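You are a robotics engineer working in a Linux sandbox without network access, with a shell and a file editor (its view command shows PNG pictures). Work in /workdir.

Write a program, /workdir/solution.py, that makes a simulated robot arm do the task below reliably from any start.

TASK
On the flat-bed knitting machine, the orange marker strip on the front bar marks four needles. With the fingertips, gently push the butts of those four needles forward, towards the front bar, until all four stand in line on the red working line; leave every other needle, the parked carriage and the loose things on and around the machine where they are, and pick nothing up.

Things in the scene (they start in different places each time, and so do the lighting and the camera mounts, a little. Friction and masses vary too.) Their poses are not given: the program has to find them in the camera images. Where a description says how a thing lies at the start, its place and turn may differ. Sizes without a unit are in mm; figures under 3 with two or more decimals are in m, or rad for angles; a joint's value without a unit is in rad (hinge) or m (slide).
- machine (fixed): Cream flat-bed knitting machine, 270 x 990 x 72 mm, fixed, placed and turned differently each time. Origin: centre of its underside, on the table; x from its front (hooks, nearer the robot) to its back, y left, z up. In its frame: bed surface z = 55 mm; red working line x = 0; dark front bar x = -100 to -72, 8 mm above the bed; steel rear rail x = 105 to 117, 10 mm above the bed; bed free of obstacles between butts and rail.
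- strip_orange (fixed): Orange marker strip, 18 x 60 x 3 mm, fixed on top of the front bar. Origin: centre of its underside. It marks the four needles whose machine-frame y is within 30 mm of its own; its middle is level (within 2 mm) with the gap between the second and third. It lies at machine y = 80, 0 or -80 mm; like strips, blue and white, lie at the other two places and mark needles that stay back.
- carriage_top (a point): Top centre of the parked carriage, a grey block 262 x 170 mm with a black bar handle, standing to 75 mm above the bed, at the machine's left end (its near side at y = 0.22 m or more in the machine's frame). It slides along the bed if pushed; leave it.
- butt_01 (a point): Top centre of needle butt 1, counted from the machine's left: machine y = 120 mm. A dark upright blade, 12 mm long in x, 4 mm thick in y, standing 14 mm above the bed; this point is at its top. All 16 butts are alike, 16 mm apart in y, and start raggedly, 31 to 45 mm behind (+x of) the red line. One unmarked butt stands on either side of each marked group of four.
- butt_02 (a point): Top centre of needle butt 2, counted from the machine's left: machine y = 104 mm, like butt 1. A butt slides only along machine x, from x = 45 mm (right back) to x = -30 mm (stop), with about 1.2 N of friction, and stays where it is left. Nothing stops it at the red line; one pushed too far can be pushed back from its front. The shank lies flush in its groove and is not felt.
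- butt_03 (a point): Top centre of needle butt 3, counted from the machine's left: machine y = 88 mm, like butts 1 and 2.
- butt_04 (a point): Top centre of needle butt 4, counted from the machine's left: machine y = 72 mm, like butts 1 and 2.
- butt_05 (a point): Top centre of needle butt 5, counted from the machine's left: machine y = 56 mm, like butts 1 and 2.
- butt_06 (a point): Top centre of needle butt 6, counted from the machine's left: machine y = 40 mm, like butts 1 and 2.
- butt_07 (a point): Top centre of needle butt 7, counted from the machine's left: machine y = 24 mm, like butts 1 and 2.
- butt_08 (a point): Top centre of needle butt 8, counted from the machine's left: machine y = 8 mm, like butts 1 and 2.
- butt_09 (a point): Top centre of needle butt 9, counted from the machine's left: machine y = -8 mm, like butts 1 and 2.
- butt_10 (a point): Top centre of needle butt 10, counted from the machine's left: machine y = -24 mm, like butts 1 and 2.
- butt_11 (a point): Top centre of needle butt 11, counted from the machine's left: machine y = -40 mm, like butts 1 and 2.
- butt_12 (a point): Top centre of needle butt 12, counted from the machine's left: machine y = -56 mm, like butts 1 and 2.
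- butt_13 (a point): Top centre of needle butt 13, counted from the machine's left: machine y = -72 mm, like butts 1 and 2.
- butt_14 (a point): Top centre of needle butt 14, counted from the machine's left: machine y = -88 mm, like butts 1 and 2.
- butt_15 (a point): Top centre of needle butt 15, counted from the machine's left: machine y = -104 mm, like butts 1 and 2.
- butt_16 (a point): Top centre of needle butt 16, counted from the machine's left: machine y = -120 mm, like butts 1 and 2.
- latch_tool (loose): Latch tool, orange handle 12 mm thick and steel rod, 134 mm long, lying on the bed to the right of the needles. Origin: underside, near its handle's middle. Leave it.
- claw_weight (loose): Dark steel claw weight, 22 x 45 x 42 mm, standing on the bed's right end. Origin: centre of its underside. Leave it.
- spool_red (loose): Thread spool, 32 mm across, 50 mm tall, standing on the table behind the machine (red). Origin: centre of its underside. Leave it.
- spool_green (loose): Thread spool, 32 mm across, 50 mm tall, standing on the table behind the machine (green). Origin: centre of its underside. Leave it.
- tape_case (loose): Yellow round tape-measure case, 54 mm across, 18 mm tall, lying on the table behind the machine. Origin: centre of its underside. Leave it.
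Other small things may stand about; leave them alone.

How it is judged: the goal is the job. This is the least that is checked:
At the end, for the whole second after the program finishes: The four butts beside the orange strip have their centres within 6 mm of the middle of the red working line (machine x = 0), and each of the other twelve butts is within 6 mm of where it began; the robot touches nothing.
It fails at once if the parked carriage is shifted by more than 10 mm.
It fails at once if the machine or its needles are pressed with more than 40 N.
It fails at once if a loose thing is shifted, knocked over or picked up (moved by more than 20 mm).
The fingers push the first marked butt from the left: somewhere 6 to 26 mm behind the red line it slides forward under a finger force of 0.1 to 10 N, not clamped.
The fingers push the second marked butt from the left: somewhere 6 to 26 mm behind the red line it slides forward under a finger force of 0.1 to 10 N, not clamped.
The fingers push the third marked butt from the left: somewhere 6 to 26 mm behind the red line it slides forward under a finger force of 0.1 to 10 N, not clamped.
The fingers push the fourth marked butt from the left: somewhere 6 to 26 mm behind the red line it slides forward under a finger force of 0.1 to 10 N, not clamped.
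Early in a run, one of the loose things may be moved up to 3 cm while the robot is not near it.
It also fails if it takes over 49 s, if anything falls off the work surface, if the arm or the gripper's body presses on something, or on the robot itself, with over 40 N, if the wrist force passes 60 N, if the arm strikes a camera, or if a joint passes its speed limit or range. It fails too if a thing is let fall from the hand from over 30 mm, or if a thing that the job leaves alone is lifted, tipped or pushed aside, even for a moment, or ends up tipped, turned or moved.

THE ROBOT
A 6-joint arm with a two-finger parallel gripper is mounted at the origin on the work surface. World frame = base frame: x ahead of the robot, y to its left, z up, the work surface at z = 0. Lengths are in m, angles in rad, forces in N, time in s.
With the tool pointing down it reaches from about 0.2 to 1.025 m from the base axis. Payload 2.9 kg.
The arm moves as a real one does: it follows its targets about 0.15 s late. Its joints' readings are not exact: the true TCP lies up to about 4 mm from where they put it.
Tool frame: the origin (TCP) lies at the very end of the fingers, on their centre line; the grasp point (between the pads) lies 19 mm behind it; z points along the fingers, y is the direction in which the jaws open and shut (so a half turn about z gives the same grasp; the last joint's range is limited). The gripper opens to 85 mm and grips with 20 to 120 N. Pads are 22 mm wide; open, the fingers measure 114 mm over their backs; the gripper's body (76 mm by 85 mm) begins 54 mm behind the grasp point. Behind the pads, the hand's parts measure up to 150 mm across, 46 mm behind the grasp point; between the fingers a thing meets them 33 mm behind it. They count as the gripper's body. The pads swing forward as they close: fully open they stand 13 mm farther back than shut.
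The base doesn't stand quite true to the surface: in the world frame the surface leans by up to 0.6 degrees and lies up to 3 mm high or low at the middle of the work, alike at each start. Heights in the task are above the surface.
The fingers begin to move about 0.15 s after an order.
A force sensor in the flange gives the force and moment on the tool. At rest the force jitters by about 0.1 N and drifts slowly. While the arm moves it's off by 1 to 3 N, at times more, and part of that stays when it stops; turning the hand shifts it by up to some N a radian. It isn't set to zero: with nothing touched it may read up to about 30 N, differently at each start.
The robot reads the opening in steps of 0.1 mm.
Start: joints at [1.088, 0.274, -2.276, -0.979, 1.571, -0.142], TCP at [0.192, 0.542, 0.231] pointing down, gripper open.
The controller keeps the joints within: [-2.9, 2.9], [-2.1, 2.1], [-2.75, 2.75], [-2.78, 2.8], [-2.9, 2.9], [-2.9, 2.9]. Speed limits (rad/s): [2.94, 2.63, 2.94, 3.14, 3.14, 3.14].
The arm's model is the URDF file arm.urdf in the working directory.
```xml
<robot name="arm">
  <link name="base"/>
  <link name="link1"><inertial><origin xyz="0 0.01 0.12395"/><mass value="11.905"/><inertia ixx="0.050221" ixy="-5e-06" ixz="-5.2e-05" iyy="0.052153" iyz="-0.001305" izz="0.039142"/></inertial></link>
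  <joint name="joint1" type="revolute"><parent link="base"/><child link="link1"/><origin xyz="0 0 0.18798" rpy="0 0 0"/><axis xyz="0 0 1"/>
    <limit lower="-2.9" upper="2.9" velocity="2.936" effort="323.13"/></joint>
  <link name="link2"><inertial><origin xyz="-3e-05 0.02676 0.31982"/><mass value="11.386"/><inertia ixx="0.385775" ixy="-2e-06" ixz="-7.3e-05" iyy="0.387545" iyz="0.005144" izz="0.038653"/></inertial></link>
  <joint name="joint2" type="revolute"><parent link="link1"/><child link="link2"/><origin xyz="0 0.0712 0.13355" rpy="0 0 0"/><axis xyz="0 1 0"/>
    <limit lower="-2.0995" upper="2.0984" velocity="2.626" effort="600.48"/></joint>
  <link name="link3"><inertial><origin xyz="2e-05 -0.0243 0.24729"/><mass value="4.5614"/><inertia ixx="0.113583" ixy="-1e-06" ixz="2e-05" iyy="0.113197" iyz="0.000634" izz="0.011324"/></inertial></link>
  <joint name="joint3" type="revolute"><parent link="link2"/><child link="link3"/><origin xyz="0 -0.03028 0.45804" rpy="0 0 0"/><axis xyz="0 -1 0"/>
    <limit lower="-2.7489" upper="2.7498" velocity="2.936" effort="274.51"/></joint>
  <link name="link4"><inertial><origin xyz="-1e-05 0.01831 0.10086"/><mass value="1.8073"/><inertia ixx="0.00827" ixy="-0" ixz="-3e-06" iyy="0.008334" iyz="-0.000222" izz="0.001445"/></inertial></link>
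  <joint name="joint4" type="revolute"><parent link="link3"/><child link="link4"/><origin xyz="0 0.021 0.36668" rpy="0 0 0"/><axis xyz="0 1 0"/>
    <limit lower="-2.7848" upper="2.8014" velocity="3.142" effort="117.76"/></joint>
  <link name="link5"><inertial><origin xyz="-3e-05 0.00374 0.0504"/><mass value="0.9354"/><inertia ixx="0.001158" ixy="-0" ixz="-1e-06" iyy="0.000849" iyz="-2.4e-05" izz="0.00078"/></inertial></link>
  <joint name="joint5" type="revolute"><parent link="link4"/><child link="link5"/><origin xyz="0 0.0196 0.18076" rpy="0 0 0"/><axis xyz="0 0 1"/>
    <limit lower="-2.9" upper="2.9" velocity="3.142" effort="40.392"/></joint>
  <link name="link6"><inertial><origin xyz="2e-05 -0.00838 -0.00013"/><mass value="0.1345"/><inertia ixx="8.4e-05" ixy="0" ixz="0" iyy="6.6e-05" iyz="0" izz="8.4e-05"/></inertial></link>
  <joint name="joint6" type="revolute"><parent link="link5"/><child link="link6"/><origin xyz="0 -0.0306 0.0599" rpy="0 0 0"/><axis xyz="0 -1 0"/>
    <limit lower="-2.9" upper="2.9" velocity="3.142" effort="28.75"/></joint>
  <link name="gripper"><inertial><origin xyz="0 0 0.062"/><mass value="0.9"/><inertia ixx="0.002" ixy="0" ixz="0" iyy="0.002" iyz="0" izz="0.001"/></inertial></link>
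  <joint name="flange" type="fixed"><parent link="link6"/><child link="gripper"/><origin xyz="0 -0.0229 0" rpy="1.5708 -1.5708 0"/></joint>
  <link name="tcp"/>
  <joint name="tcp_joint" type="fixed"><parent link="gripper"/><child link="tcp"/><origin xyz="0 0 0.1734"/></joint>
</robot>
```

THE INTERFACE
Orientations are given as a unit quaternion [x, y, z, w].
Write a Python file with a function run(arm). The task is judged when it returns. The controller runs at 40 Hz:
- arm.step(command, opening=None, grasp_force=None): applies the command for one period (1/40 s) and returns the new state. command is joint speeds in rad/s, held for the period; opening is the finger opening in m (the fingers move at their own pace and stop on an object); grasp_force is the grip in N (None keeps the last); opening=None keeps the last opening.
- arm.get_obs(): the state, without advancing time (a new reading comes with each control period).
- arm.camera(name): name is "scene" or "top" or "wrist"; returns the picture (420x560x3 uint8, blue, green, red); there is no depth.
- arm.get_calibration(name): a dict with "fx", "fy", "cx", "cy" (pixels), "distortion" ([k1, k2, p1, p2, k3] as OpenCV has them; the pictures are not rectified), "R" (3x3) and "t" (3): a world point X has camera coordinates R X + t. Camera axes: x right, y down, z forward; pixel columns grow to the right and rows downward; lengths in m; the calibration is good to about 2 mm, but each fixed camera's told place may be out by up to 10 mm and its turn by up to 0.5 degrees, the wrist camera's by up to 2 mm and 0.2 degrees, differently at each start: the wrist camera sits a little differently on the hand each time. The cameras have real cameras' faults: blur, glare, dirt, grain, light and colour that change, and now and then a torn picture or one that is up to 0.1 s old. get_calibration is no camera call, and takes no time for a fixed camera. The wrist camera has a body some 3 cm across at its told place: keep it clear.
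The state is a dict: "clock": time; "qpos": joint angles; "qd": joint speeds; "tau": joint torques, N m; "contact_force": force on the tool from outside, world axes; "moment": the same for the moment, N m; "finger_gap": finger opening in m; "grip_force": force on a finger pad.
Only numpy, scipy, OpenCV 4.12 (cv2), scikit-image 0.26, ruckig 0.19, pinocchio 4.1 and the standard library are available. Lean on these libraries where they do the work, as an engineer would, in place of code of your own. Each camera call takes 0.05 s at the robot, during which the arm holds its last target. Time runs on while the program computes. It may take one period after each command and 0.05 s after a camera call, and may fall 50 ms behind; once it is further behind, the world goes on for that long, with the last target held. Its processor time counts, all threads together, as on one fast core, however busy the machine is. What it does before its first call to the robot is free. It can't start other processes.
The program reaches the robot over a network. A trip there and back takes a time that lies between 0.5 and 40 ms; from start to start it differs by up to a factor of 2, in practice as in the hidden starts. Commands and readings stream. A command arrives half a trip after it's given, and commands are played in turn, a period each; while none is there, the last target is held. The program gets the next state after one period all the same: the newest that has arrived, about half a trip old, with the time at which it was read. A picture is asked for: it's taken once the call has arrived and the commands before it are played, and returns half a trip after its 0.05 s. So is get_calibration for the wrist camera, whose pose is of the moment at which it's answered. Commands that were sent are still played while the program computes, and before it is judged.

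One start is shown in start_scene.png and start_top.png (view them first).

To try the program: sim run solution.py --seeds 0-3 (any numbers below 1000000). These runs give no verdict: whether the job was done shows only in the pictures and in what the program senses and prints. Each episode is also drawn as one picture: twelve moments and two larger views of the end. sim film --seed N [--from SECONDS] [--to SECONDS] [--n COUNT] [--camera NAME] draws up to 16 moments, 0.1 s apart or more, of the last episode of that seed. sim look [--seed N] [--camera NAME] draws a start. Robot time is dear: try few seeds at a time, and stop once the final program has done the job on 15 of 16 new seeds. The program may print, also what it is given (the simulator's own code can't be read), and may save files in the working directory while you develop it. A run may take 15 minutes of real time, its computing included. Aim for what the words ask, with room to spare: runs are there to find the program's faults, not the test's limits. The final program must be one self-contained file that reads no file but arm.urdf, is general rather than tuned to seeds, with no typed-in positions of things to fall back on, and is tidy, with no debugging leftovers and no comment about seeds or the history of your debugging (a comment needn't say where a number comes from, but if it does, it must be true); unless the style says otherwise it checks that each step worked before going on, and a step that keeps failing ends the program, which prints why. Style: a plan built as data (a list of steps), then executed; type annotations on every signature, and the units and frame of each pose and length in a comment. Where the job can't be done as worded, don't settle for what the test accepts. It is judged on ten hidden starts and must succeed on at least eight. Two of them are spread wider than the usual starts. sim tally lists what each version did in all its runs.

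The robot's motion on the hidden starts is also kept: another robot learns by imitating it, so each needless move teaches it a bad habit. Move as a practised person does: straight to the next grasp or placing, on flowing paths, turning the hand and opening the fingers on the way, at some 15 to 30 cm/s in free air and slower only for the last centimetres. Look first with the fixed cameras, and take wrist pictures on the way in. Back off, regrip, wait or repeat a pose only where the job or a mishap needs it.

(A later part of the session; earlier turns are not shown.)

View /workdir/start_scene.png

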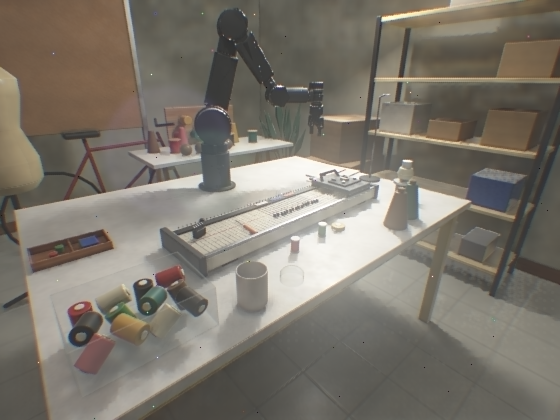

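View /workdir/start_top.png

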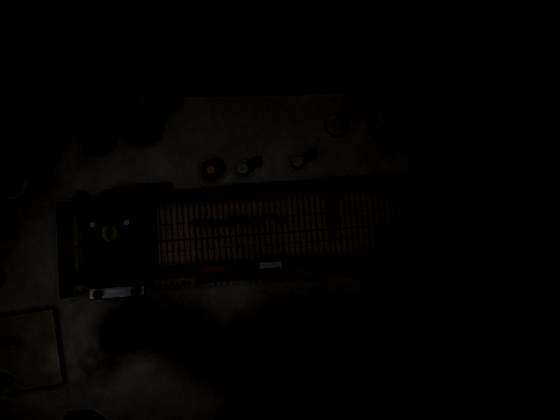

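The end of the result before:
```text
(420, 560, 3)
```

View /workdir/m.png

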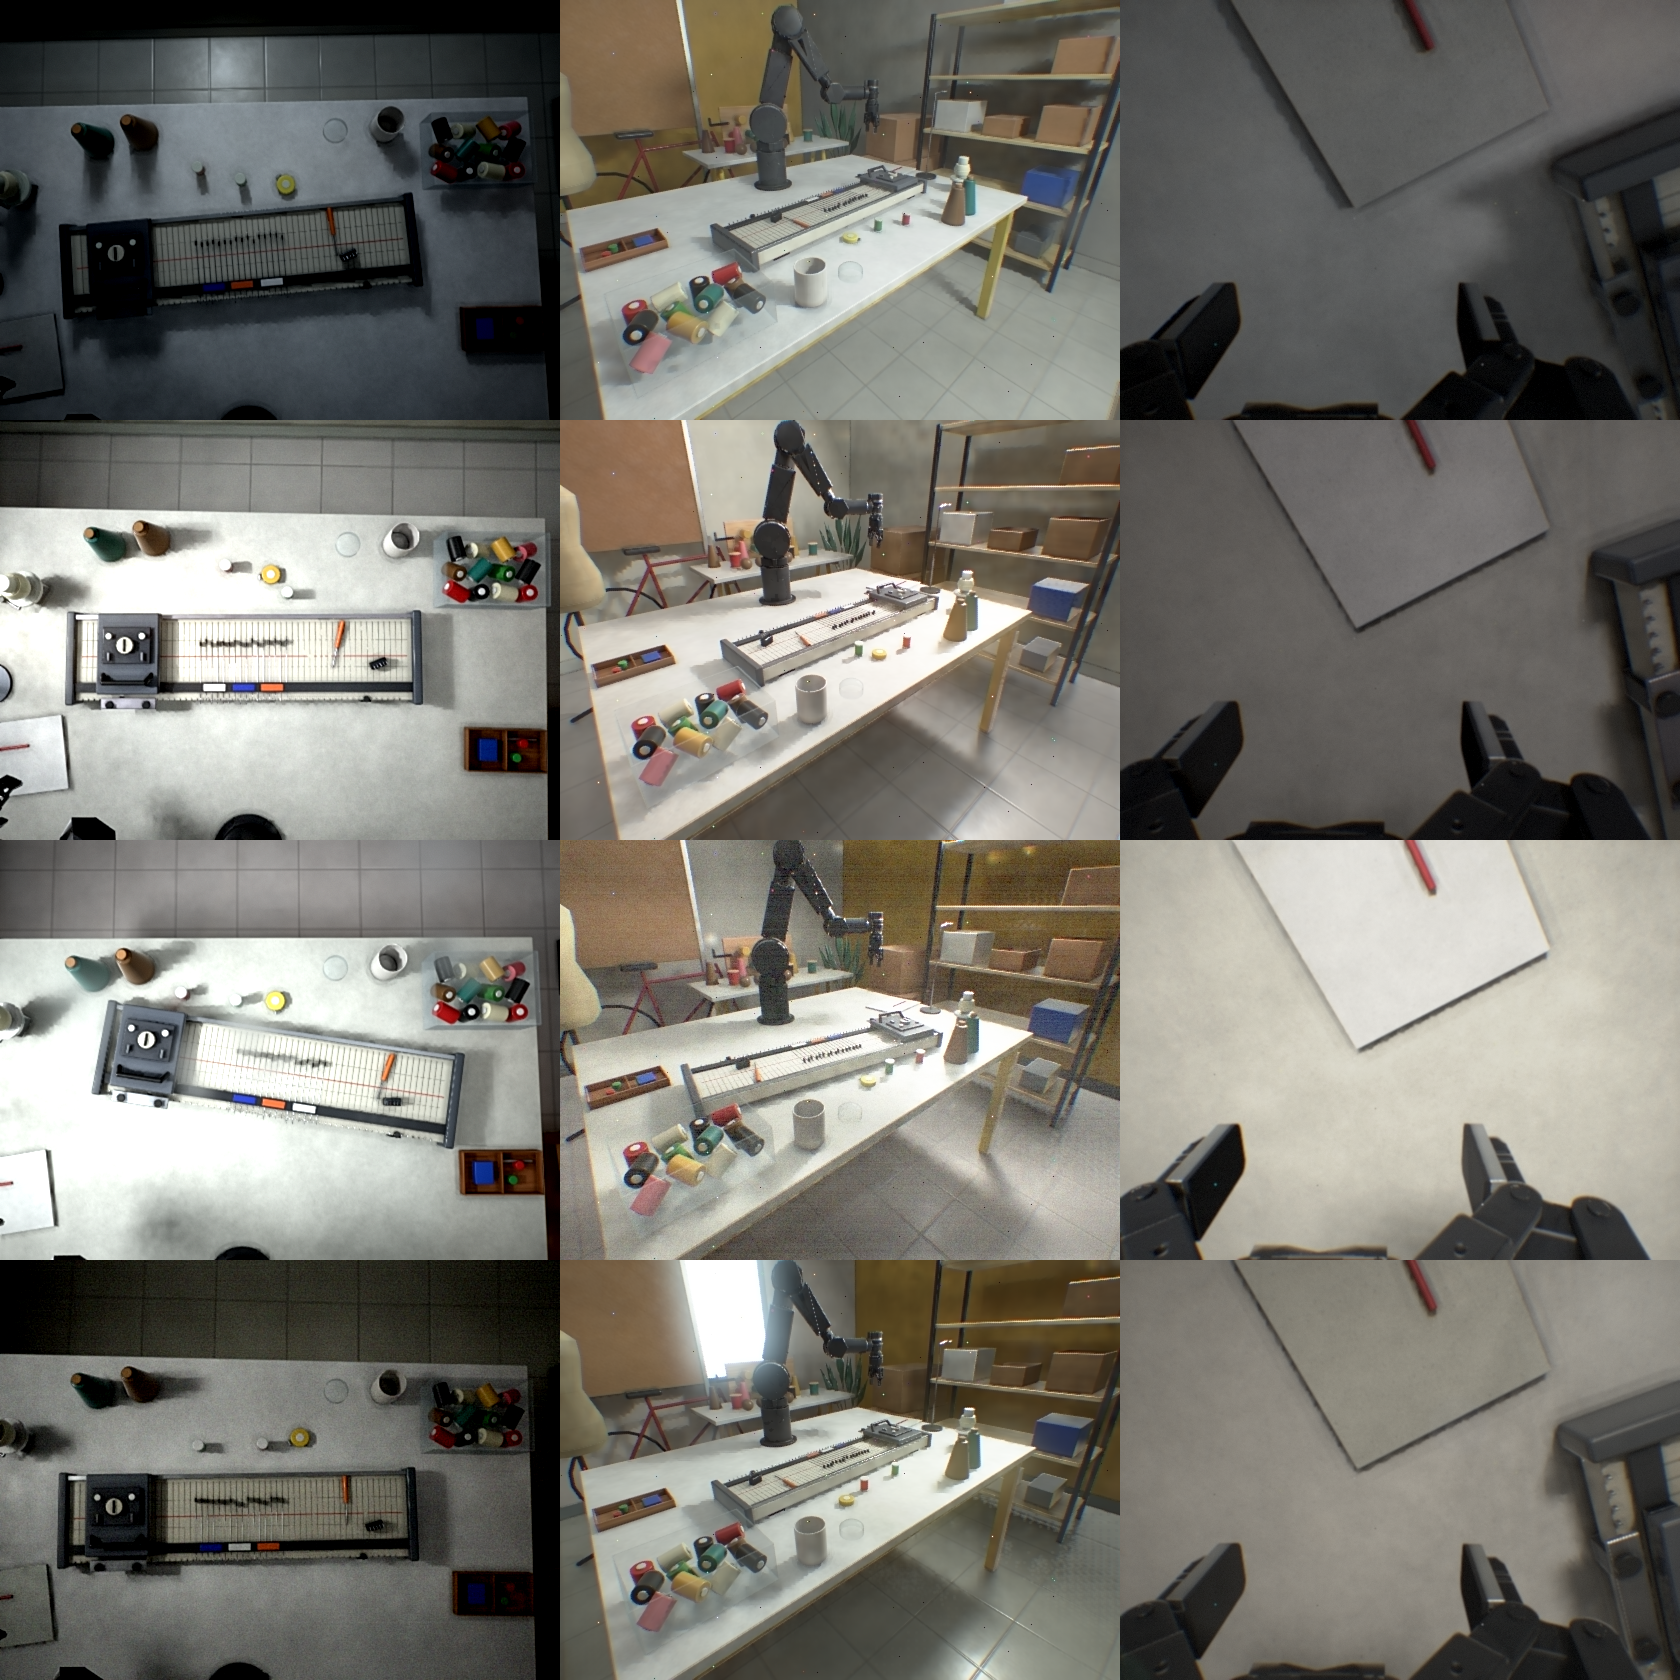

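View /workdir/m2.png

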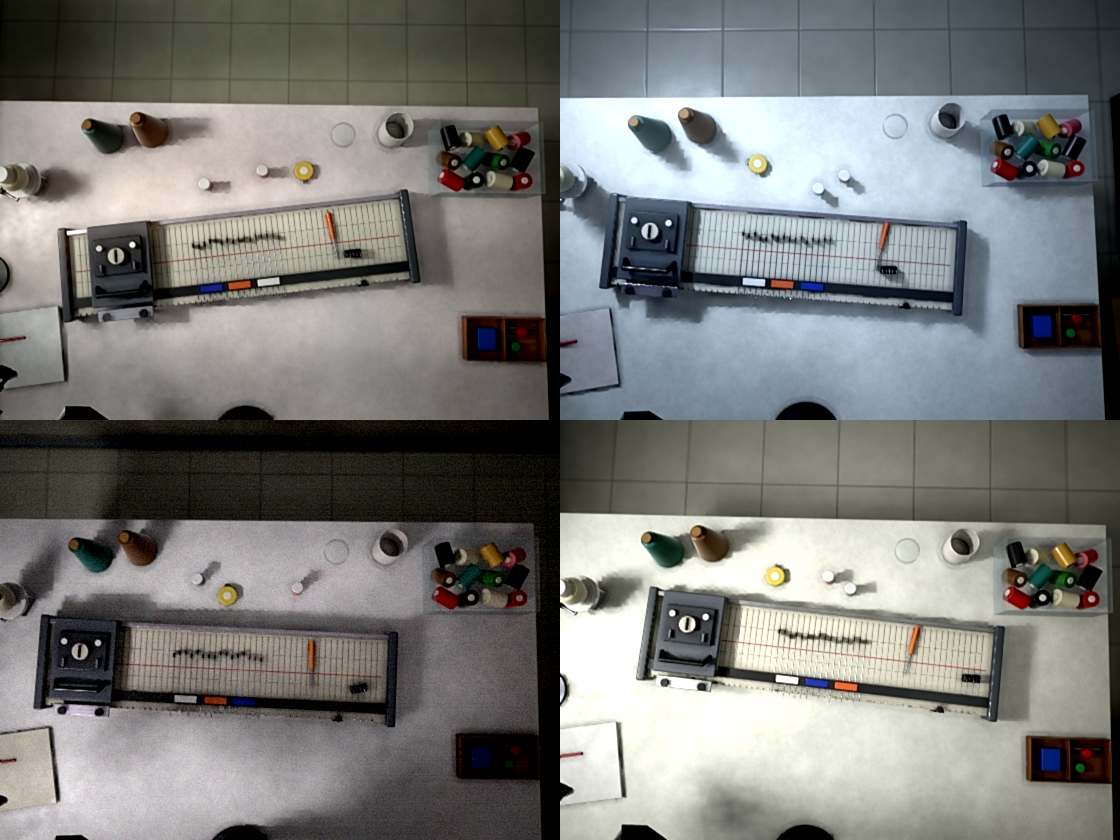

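```bash
cd /workdir; mkdir -p tops; time (for s in $(seq 10 45); do p=$(sim look --seed $s --camera top | awk '{print $2}'); mv $p tops/$s.png; done); python3 -c "
import cv2,numpy as np
ims=[cv2.resize(cv2.imread(f'tops/{s}.png'),None,fx=.55,fy=.55,interpolation=cv2.INTER_AREA) for s in range(10,46)]
cv2.imwrite('m.png',np.vstack([np.hstack(ims[i*6:i*6+6]) for i in range(6)]))
a=cv2.imread('pics/look_4.png')[150:320,70:460];b=cv2.imread('start_top.png')[150:320,40:430]
cv2.imwrite('m2.png',cv2.resize(np.vstack([a,np.clip(255*(b/60.)**.5,0,255).astype('uint8')]),None,fx=4,fy=4,interpolation=cv2.INTER_CUBIC))
"
```

View /workdir/m.png

View /workdir/m2.png

```text

real	1m17.940s
user	0m0.960s
sys	0m0.326s
```

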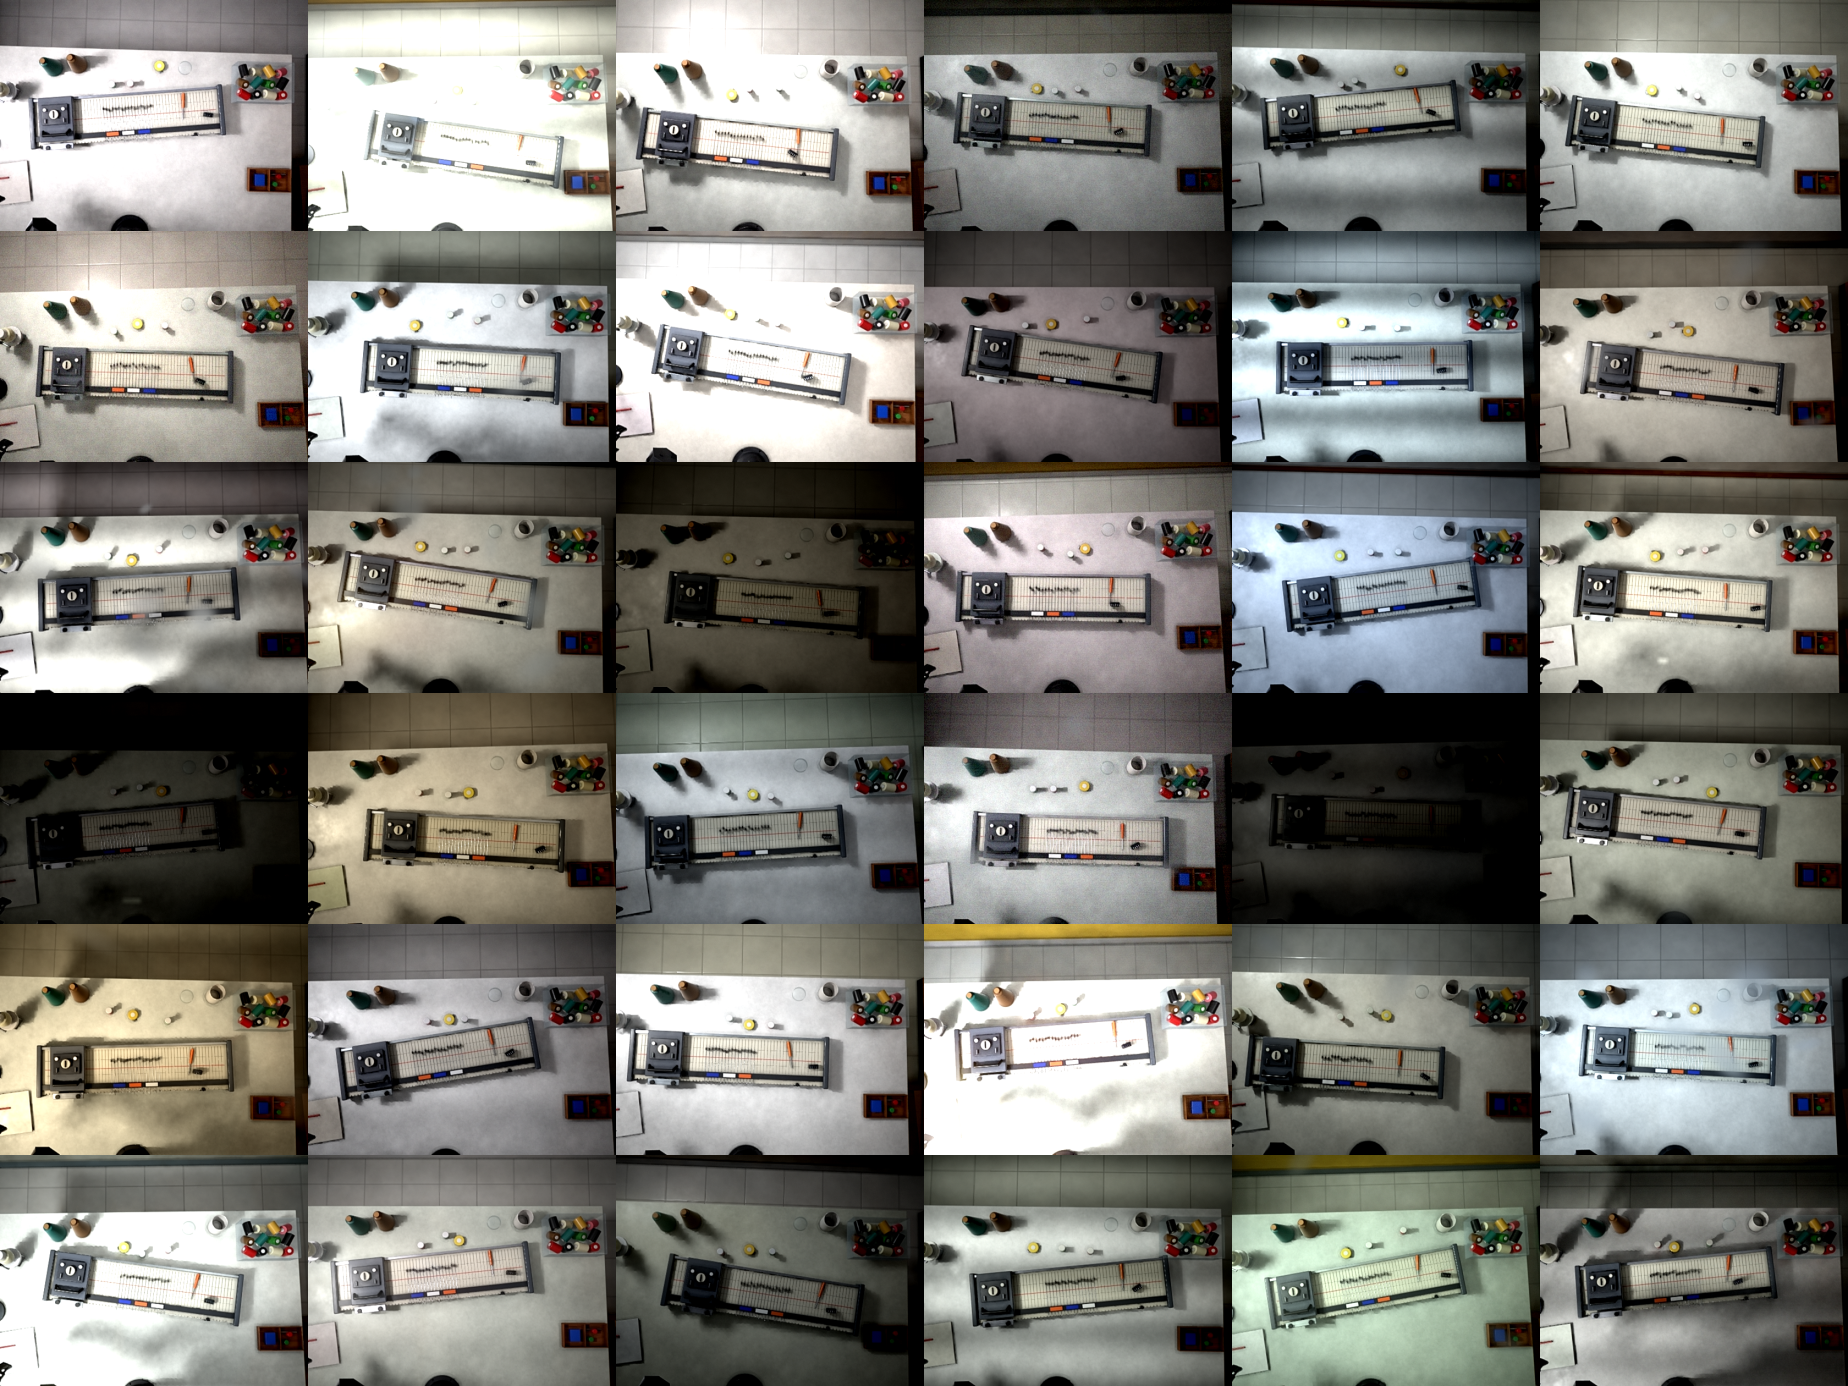

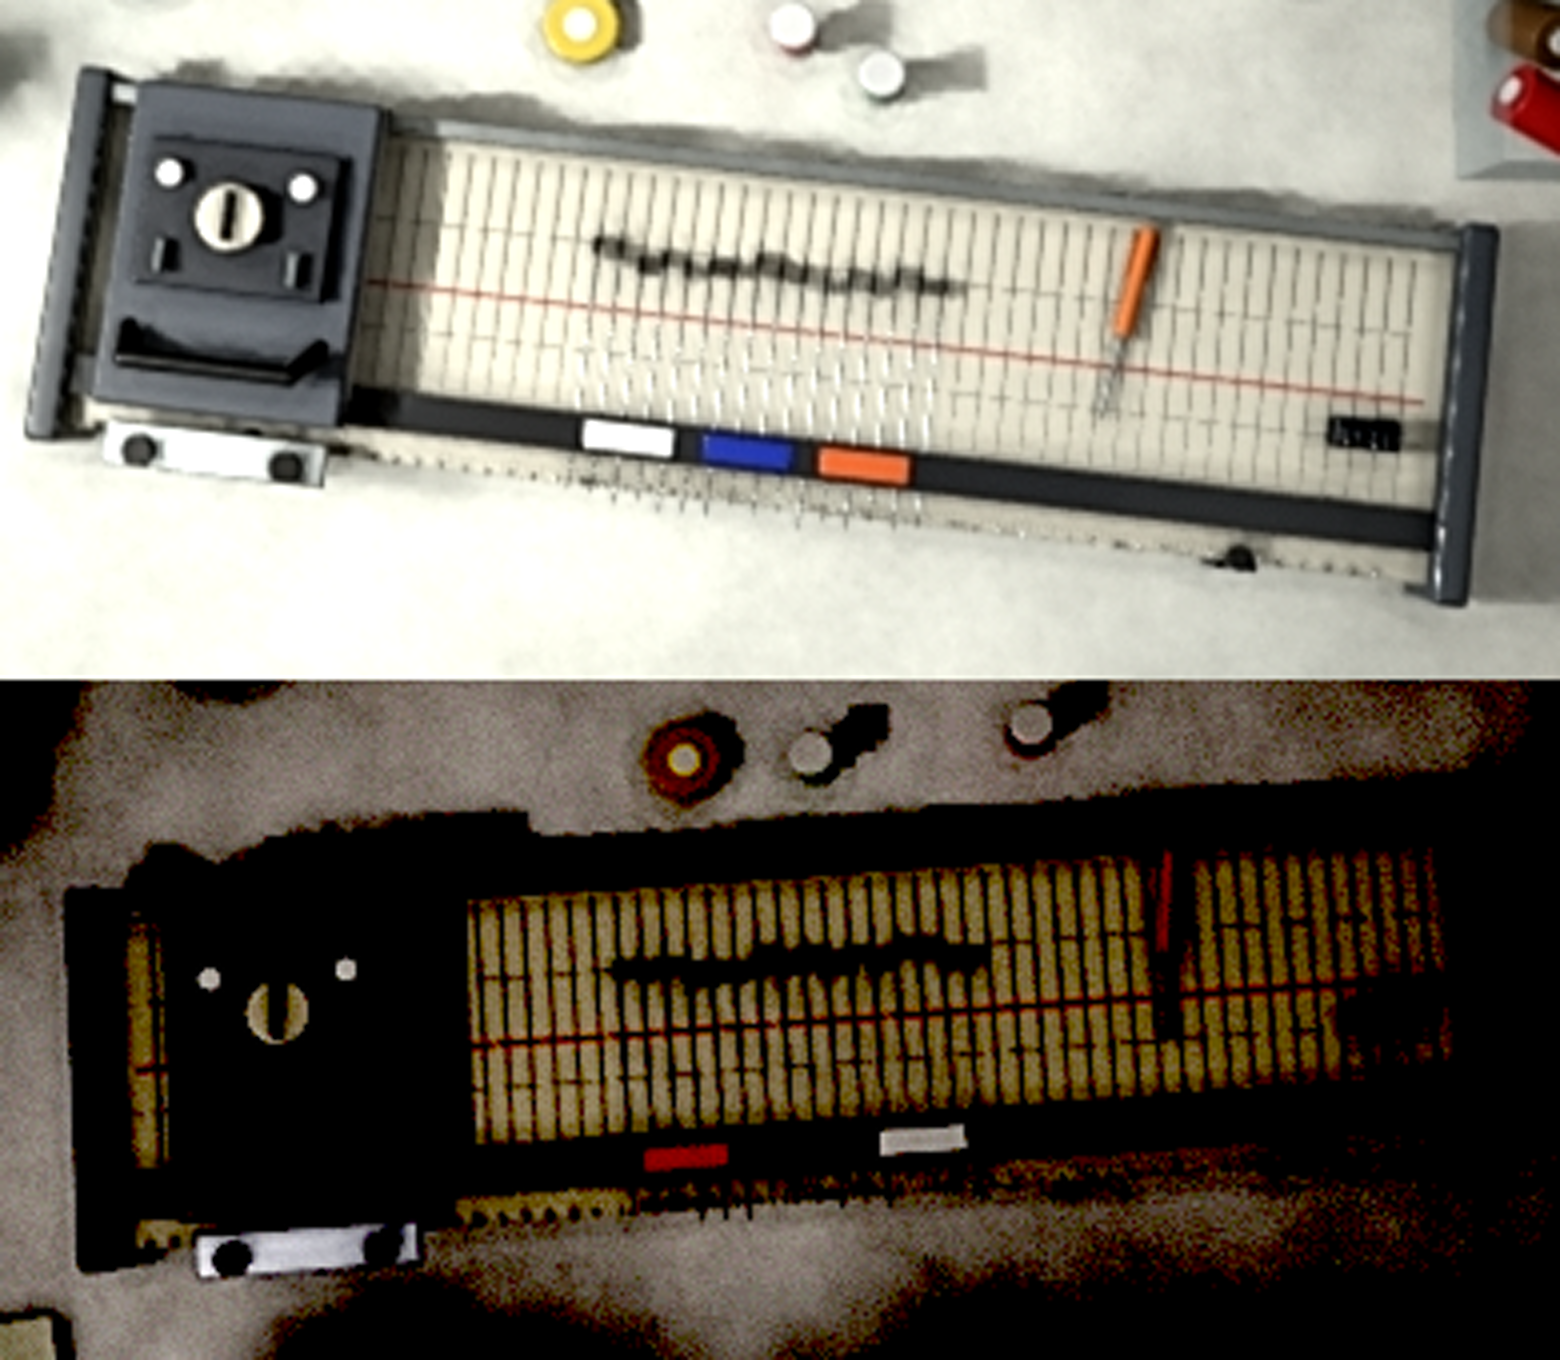

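```bash
cd /workdir; cat > coarse.py <<'E'
import numpy as np, cv2
from itertools import permutations
from scipy.spatial.transform import Rotation
def pose(p,yaw=0.):
    T=np.eye(4);T[:3,:3]=Rotation.from_euler('z',yaw).as_matrix();T[:3,3]=p;return T
def project(c,T,P):
    X=(P@T[:3,:3].T+T[:3,3])@np.array(c['R']).T+c['t']
    xy=X[...,:2]/np.maximum(X[...,2:],1e-3);r2=(xy**2).sum(-1,keepdims=True);k=c['distortion']
    return xy*(1+r2*(k[0]+r2*(k[1]+r2*k[4])))*[c['fx'],c['fy']]+[c['cx'],c['cy']]
def rect(im,c,T,xs,ys,z):
    X,Y=np.meshgrid(xs,ys,indexing='ij')
    uv=project(c,T,np.stack([X,Y,np.full_like(X,z)],-1)).astype('f4')
    return cv2.remap(im,uv,None,cv2.INTER_LINEAR,borderMode=cv2.BORDER_REPLICATE)
def contrast(g,s,eps):
    m=cv2.GaussianBlur(g,(0,0),s); d=g-m
    return d/np.sqrt(cv2.GaussianBlur(d*d,(0,0),s*1.5)+(0.1*m)**2+eps**2)
def template(res):
    xs=np.arange(-.2,.2001,.001);ys=np.arange(-.56,.5601,.001)
    X,Y=np.meshgrid(xs,ys,indexing='ij');t=np.ones(X.shape,'f4')
    for x0,x1,y0,y1,v in [(-.1,-.072,-.48,.48,.1),(.105,.117,-.48,.48,.4),(-.135,.135,.475,.495,.25),(-.135,.135,-.495,-.475,.25),(-.1,.12,.26,.41,.3),(.031,.045,-.124,.124,.4)]+[(-.095,-.077,y-.03,y+.03,.9) for y in(.08,0,-.08)]:
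        t[(X>=x0)&(X<=x1)&(Y>=y0)&(Y<=y1)]=v
    k=int(round(res*1000))
    t=cv2.GaussianBlur(t,(0,0),k*.6)[::k,::k]
    t=contrast(t,.025/res,0.01)
    a=int(round(.064/res));b=int(round(.048/res))
    return t[a:-a,b:-b]
TM={r:template(r) for r in(.008,.004)}
def match(f,c,T,res,hx,hy):
    t=TM[res];nx=int(hx/res);ny=int(hy/res)
    xs=res*np.arange(-nx-t.shape[0]//2,nx+t.shape[0]//2+1);ys=res*np.arange(-ny-t.shape[1]//2,ny+t.shape[1]//2+1)
    r=contrast(rect(f,c,T,xs,ys,.063),.025/res,1.)
    s=cv2.matchTemplate(r,t,cv2.TM_CCOEFF_NORMED);_,v,_,(j,i)=cv2.minMaxLoc(s)
    return v,T@pose([(i-nx)*res,(j-ny)*res,0])
def locate(im,c):
    g=im.max(2).astype('f4')
    f=cv2.GaussianBlur(g,(0,0),1.2)
    v,T=max((match(f,c,pose([.6,0,0],a),.008,.28,.32) for a in np.radians(np.arange(-40,41,2.5))),key=lambda x:x[0])
    v2,T=max((match(g,c,T@pose([0,0,0],a),.004,.016,.04) for a in np.radians(np.arange(-2,2.1,.5))),key=lambda x:x[0])
    col=np.array([rect(im.astype('f4'),c,T,np.linspace(-.09,-.082,3),y+np.linspace(-.02,.02,9),.066).mean((0,1)) for y in(.08,0,-.08)])
    o=(col[:,2]-col[:,0])/(col[:,2]+col[:,0]+5)
    return v,v2,T,o,col
if __name__=='__main__':
    import pickle,glob,time
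    cv2.setNumThreads(1)
    c=pickle.load(open(sorted(glob.glob('d/g*'))[0],'rb'))['top'][1]
    L=[(f,cv2.imread(f),c) for f in sorted(glob.glob('tops/*'))+['start_top.png']]
    for f in sorted(glob.glob('d/g*')):
        d=pickle.load(open(f,'rb'))
        L+=[(n,d[n][0][0],d[n][1]) for n in('top','scene')]
    out=[]
    for f,im,c in L:
        t=time.time();v,v2,T,o,col=locate(im,c)
        print(f,round(v,2),round(v2,2),T[:2,3].round(3),np.degrees(np.arctan2(T[1,0],T[0,0])).round(1),o.round(2),round(time.time()-t,2))
        r=rect(im,c,T,np.arange(.15,-.15,-.003),np.arange(.52,-.52,-.003),.063).astype('f4');out.append(255*(r/r.max())**.6)
    cv2.imwrite('m.png',np.vstack([np.hstack(out[i*5:i*5+5]) for i in range(9)]))
E
python3 coarse.py
```

View /workdir/m.png

```text
tops/10.png 0.59 0.54 [0.638 0.046] 2.5 [ 0.45 -0.   -0.57] 0.09
tops/11.png 0.48 0.5 [ 0.475 -0.088] -9.5 [-0.3   0.    0.25] 0.09
tops/12.png 0.6 0.53 [0.497 0.074] -7.5 [ 0.53  0.   -0.57] 0.1
tops/13.png 0.52 0.48 [0.596 0.041] -4.5 [ 0.63 -0.78 -0.01] 0.09
tops/14.png 0.57 0.54 [0.645 0.04 ] 4.5 [-0.02  0.69 -0.93] 0.09
tops/15.png 0.54 0.47 [0.559 0.054] -7.5 [-0.    0.53 -0.57] 0.09
tops/16.png 0.55 0.53 [0.5   0.012] -3.0 [ 0.56  0.01 -0.58] 0.09
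tops/17.png 0.52 0.47 [ 0.509 -0.08 ] -5.0 [-0.62 -0.    0.56] 0.09
tops/18.png 0.5 0.47 [0.553 0.008] -10.5 [-0.54 -0.    0.39] 0.11
tops/19.png 0.55 0.54 [ 0.554 -0.008] -9.5 [ 0.73 -0.   -0.93] 0.11
tops/20.png 0.56 0.53 [ 0.54  -0.032] -0.5 [ 0.    0.47 -0.71] 0.1
tops/21.png 0.63 0.56 [ 0.483 -0.033] -8.0 [ 0.02 -0.66  0.62] 0.1
tops/22.png 0.46 0.44 [ 0.532 -0.007] 1.5 [-0.63  0.22  0.  ] 0.1
tops/23.png 0.56 0.47 [0.581 0.032] -10.0 [-0.37  0.04  0.64] 0.1
tops/24.png 0.55 0.52 [ 0.502 -0.064] -6.0 [ 0.94  0.08 -0.87] 0.11
tops/25.png 0.52 0.47 [0.538 0.039] -2.0 [ 0.    0.56 -0.6 ] 0.1
tops/26.png 0.47 0.51 [ 0.557 -0.064] 6.0 [ 0.51 -0.1  -0.86] 0.09
tops/27.png 0.49 0.45 [0.537 0.018] -5.5 [ 0.57  0.   -0.6 ] 0.1
tops/28.png 0.47 0.42 [0.518 0.061] 3.5 [-0.79  0.91  0.02] 0.1
tops/29.png 0.61 0.55 [ 0.479 -0.098] -4.5 [-0.74  0.1   0.83] 0.1
tops/30.png 0.62 0.56 [0.498 0.04 ] 2.0 [ 0.67 -0.87 -0.03] 0.1
tops/31.png 0.56 0.53 [ 0.482 -0.047] -2.5 [-0.   -0.68  0.59] 0.1
tops/32.png 0.41 0.36 [ 0.568 -0.007] -3.5 [0.06 0.79 0.  ] 0.1
tops/33.png 0.5 0.43 [0.575 0.052] -8.5 [ 0.02 -0.68  0.67] 0.1
tops/34.png 0.47 0.45 [0.5   0.012] 0.5 [-0.59  0.75  0.12] 0.1
tops/35.png 0.62 0.57 [0.547 0.033] 7.5 [ 0.63 -0.75 -0.01] 0.1
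tops/36.png 0.55 0.59 [0.546 0.117] -3.5 [-0.58 -0.    0.56] 0.1
tops/37.png 0.53 0.51 [0.603 0.032] 3.5 [-0.36  0.31  0.  ] 0.1
tops/38.png 0.57 0.51 [0.506 0.121] -5.0 [-0.01 -0.95  0.78] 0.1
tops/39.png 0.48 0.44 [ 0.563 -0.005] -4.5 [-0.03  0.48 -0.68] 0.11
tops/40.png 0.49 0.48 [ 0.558 -0.033] -9.0 [-0.5   0.43 -0.  ] 0.1
tops/41.png 0.58 0.57 [0.607 0.061] 5.0 [-0.44  0.01  0.54] 0.12
tops/42.png 0.61 0.56 [ 0.517 -0.054] -10.5 [-0.93 -0.03  0.9 ] 0.1
tops/43.png 0.63 0.64 [ 0.54  -0.053] 4.0 [ 0.63 -0.73  0.  ] 0.11
tops/44.png 0.51 0.53 [0.56  0.017] 9.0 [-0.   -0.6   0.55] 0.1
tops/45.png 0.44 0.42 [0.583 0.007] 4.0 [ 0.89 -0.   -0.93] 0.1
start_top.png 0.31 0.24 [0.565 0.037] 4.0 [0.76 0.   0.1 ] 0.1
top 0.52 0.5 [0.513 0.028] 4.0 [-0.92  0.88 -0.08] 0.1
scene 0.53 0.45 [0.54  0.003] 5.0 [-0.15  0.15 -0.01] 0.11
top 0.55 0.61 [0.547 0.014] 1.5 [ 0.   -0.54  0.51] 0.11
scene 0.45 0.39 [0.568 0.007] 2.0 [ 0.   -0.12  0.19] 0.11
top 0.51 0.44 [ 0.586 -0.103] -9.5 [-0.58  0.5   0.  ] 0.11
scene 0.52 0.45 [ 0.563 -0.1  ] -8.5 [-0.11  0.17  0.01] 0.1
top 0.58 0.6 [0.52  0.009] 1.5 [-0.94  0.01  0.88] 0.1
scene 0.47 0.38 [0.511 0.012] 3.5 [-0.11 -0.    0.17] 0.09
[ WARN:0@5.148] global loadsave.cpp:1063 imwrite_ Unsupported depth image for selected encoder is fallbacked to CV_8U.
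```

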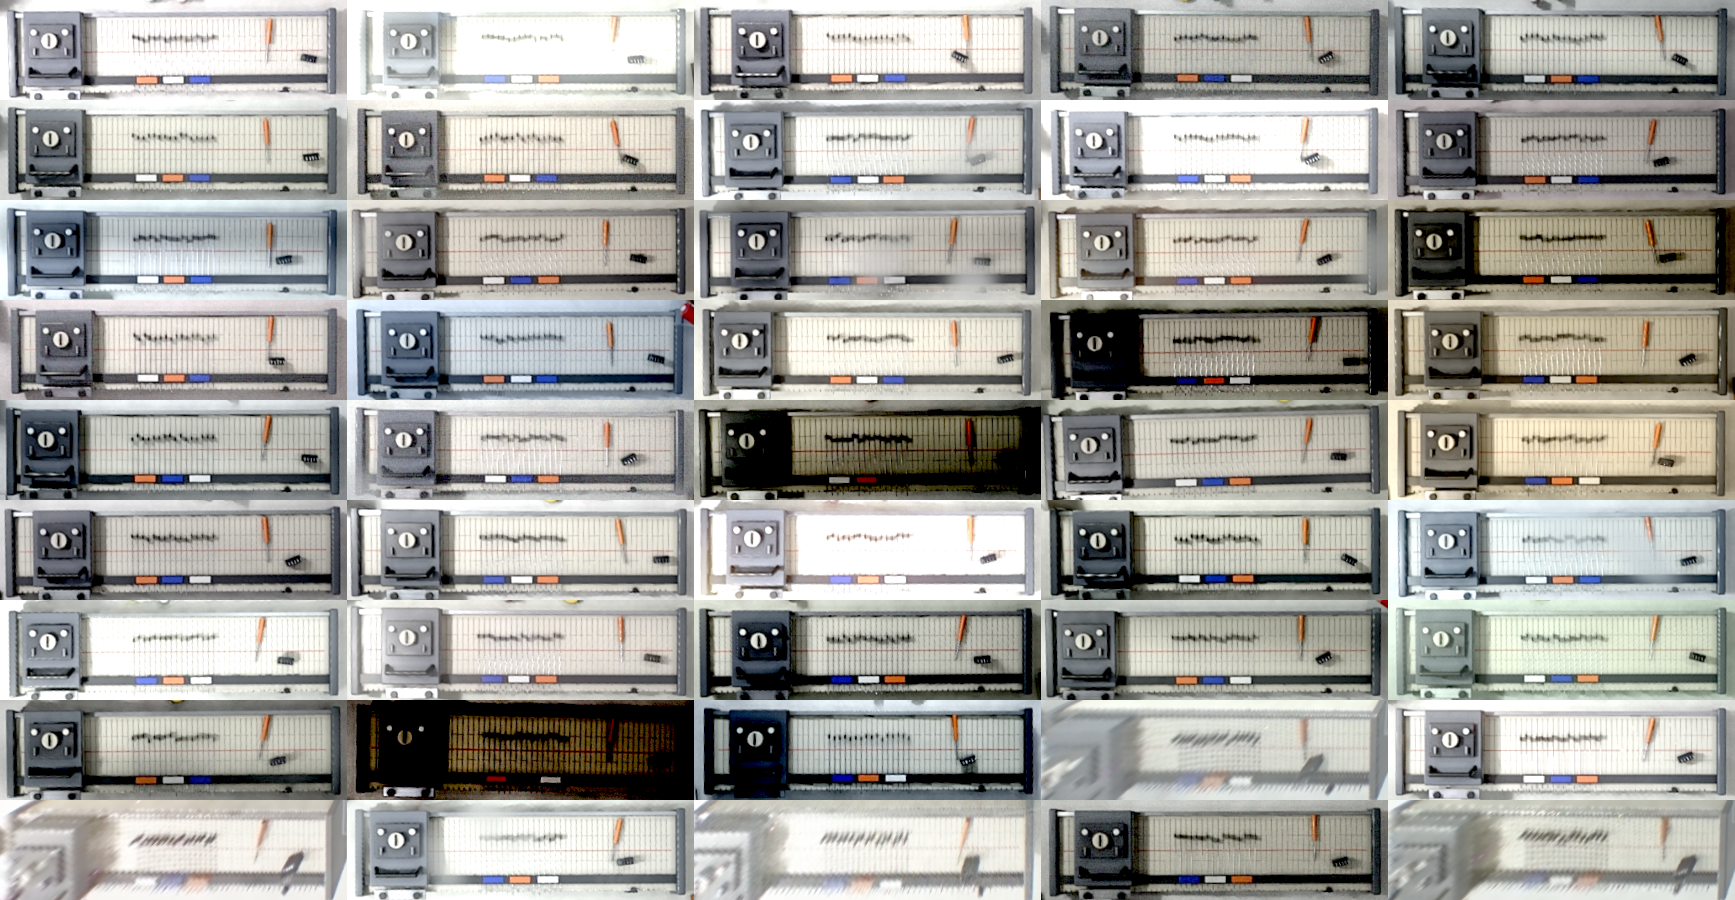

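```bash
cd /workdir; sed '/^if __name__/,$d' coarse.py > base.py; cat >> base.py <<'E'
import pinocchio as pin, pickle, time
M=pin.buildModelFromUrdf('arm.urdf');D=M.createData();F=M.getFrameId('tcp')
def fk(q):
    pin.framesForwardKinematics(M,D,q);return D.oMf[F].homogeneous.copy()
def ik(T,q):
    q=q.copy()
    for _ in range(6):
        e=pin.log6(pin.SE3(np.linalg.inv(fk(q))@T)).vector
        if abs(e).max()<1e-6:break
        q+=np.linalg.solve(pin.computeFrameJacobian(M,D,q,F),e)
    return q
class R:
    def __init__(s,arm): s.arm=arm;s.q=arm.get_obs()['qpos'].copy();s.log=[];s.pics=[]
    def go(s,T,dur,op=0.):
        A=fk(s.q);w=pin.log3(A[:3,:3].T@T[:3,:3]);n=int(dur*40)
        for i in range(1,n+1):
            u=i/n;u=u**3*(10-15*u+6*u*u);B=np.eye(4);B[:3,:3]=A[:3,:3]@pin.exp3(w*u);B[:3,3]=A[:3,3]*(1-u)+u*T[:3,3]
            q=ik(B,s.q);o=s.arm.step((q-s.q)*40,op,40);s.q=q;s.log.append((q,o))
    def wait(s,n):
        for i in range(n): s.log.append((s.q,s.arm.step(np.zeros(6))))
    def pic(s):
        s.pics.append((s.arm.camera('wrist'),s.arm.get_calibration('wrist'),s.arm.get_obs(),s.q))
E
cat base.py > e1.py; cat >> e1.py <<'E'
def run(arm):
    r=R(arm);A=fk(r.q);print(A.round(3))
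    c=arm.get_calibration('wrist');C=np.eye(4);C[:3,:3]=c['R'];C[:3,3]=c['t'];print(np.linalg.inv(C@A).round(4))
    v,v2,T,o,col=locate(arm.camera('top'),arm.get_calibration('top'));y=(.08,0,-.08)[o.argmax()]
    H=np.eye(4);H[:3,:3]=[[0,1,0],[1,0,0],[0,0,-1]]
    if A[0,1]<0:H[:3,:2]*=-1
    for p,d in [((.03,y+.016,.145),2.8),((.06,y+.016,.115),.6),((.065,y+.016,.085),.6),((.02,y+.016,.085),.6)]:
        r.go(T@pose(p)@H,d);r.wait(10);r.pic()
    pickle.dump((T,y,r.pics,r.log),open(f'd/e1_{T[0,3]:.3f}_{T[1,3]:.3f}.pkl','wb'));print(T[:2,3],y,r.q)
E
sim run e1.py --seeds 32,37,0 || (sim run e1.py --seeds 31-33); python3 -c "
import pickle,glob,cv2,numpy as np
cv2.imwrite('m.png',np.hstack([np.vstack([p[0] for p in pickle.load(open(f,'rb'))[2]]) for f in sorted(glob.glob('d/e1*'))]))"
```

View /workdir/m.png

```text
seed 32: ran (7.63 s, 0.08 s of it while the program computed)
  peaks (forces smoothed over 0.04 s; joint_speed as a share of its limit): {'wrist_N': 1.09, 'joint_speed': 0.35}
  printed:
    [[ 0.334  0.942 -0.001  0.192]
     [ 0.942 -0.334 -0.001  0.542]
     [-0.001 -0.    -1.     0.231]
     [ 0.     0.     0.     1.   ]]
    [[ 5.000e-04 -9.516e-01 -3.072e-01  7.990e-02]
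     [ 1.000e+00  6.000e-04 -3.000e-04  1.990e-02]
     [ 5.000e-04 -3.072e-01  9.516e-01 -1.436e-01]
     [ 0.000e+00  0.000e+00  0.000e+00  1.000e+00]]
    [ 0.55593346 -0.00215031] 0 [-0.11991773  0.68481707 -2.34517159 -1.459196    1.57079654 -1.62963121]
seed 37: ran (7.54 s, 0.08 s of it while the program computed)
  peaks (forces smoothed over 0.04 s; joint_speed as a share of its limit): {'wrist_N': 1.08, 'joint_speed': 0.35}
  printed:
    [[ 0.334  0.942 -0.001  0.192]
     [ 0.942 -0.334 -0.001  0.542]
     [-0.001 -0.    -1.     0.231]
     [ 0.     0.     0.     1.   ]]
    [[ 5.000e-04 -9.516e-01 -3.072e-01  7.990e-02]
     [ 1.000e+00  6.000e-04 -3.000e-04  1.990e-02]
     [ 5.000e-04 -3.072e-01  9.516e-01 -1.436e-01]
     [ 0.000e+00  0.000e+00  0.000e+00  1.000e+00]]
    [0.62623223 0.04111356] 0 [-0.03604711  0.72303123 -2.145262   -1.29750056  1.57079668 -1.66793363]
seed 0: ran (7.53 s, 0.09 s of it while the program computed)
  peaks (forces smoothed over 0.04 s; joint_speed as a share of its limit): {'wrist_N': 1.09, 'joint_speed': 0.38}
  printed:
    [[ 0.334  0.942 -0.001  0.192]
     [ 0.942 -0.334 -0.001  0.542]
     [-0.001 -0.    -1.     0.231]
     [ 0.     0.     0.     1.   ]]
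    [[ 5.000e-04 -9.516e-01 -3.072e-01  7.990e-02]
     [ 1.000e+00  6.000e-04 -3.000e-04  1.990e-02]
     [ 5.000e-04 -3.072e-01  9.516e-01 -1.436e-01]
     [ 0.000e+00  0.000e+00  0.000e+00  1.000e+00]]
    [ 0.58587391 -0.103149  ] 0 [-0.28093125  0.70213066 -2.23889826 -1.37023624  1.57079675 -1.68592497]
seed 0 drawn, picture: /workdir/pics/film_7_0.png
seed 32 drawn, picture: /workdir/pics/film_7_32.png
seed 37 drawn, picture: /workdir/pics/film_7_37.png
3 run
```

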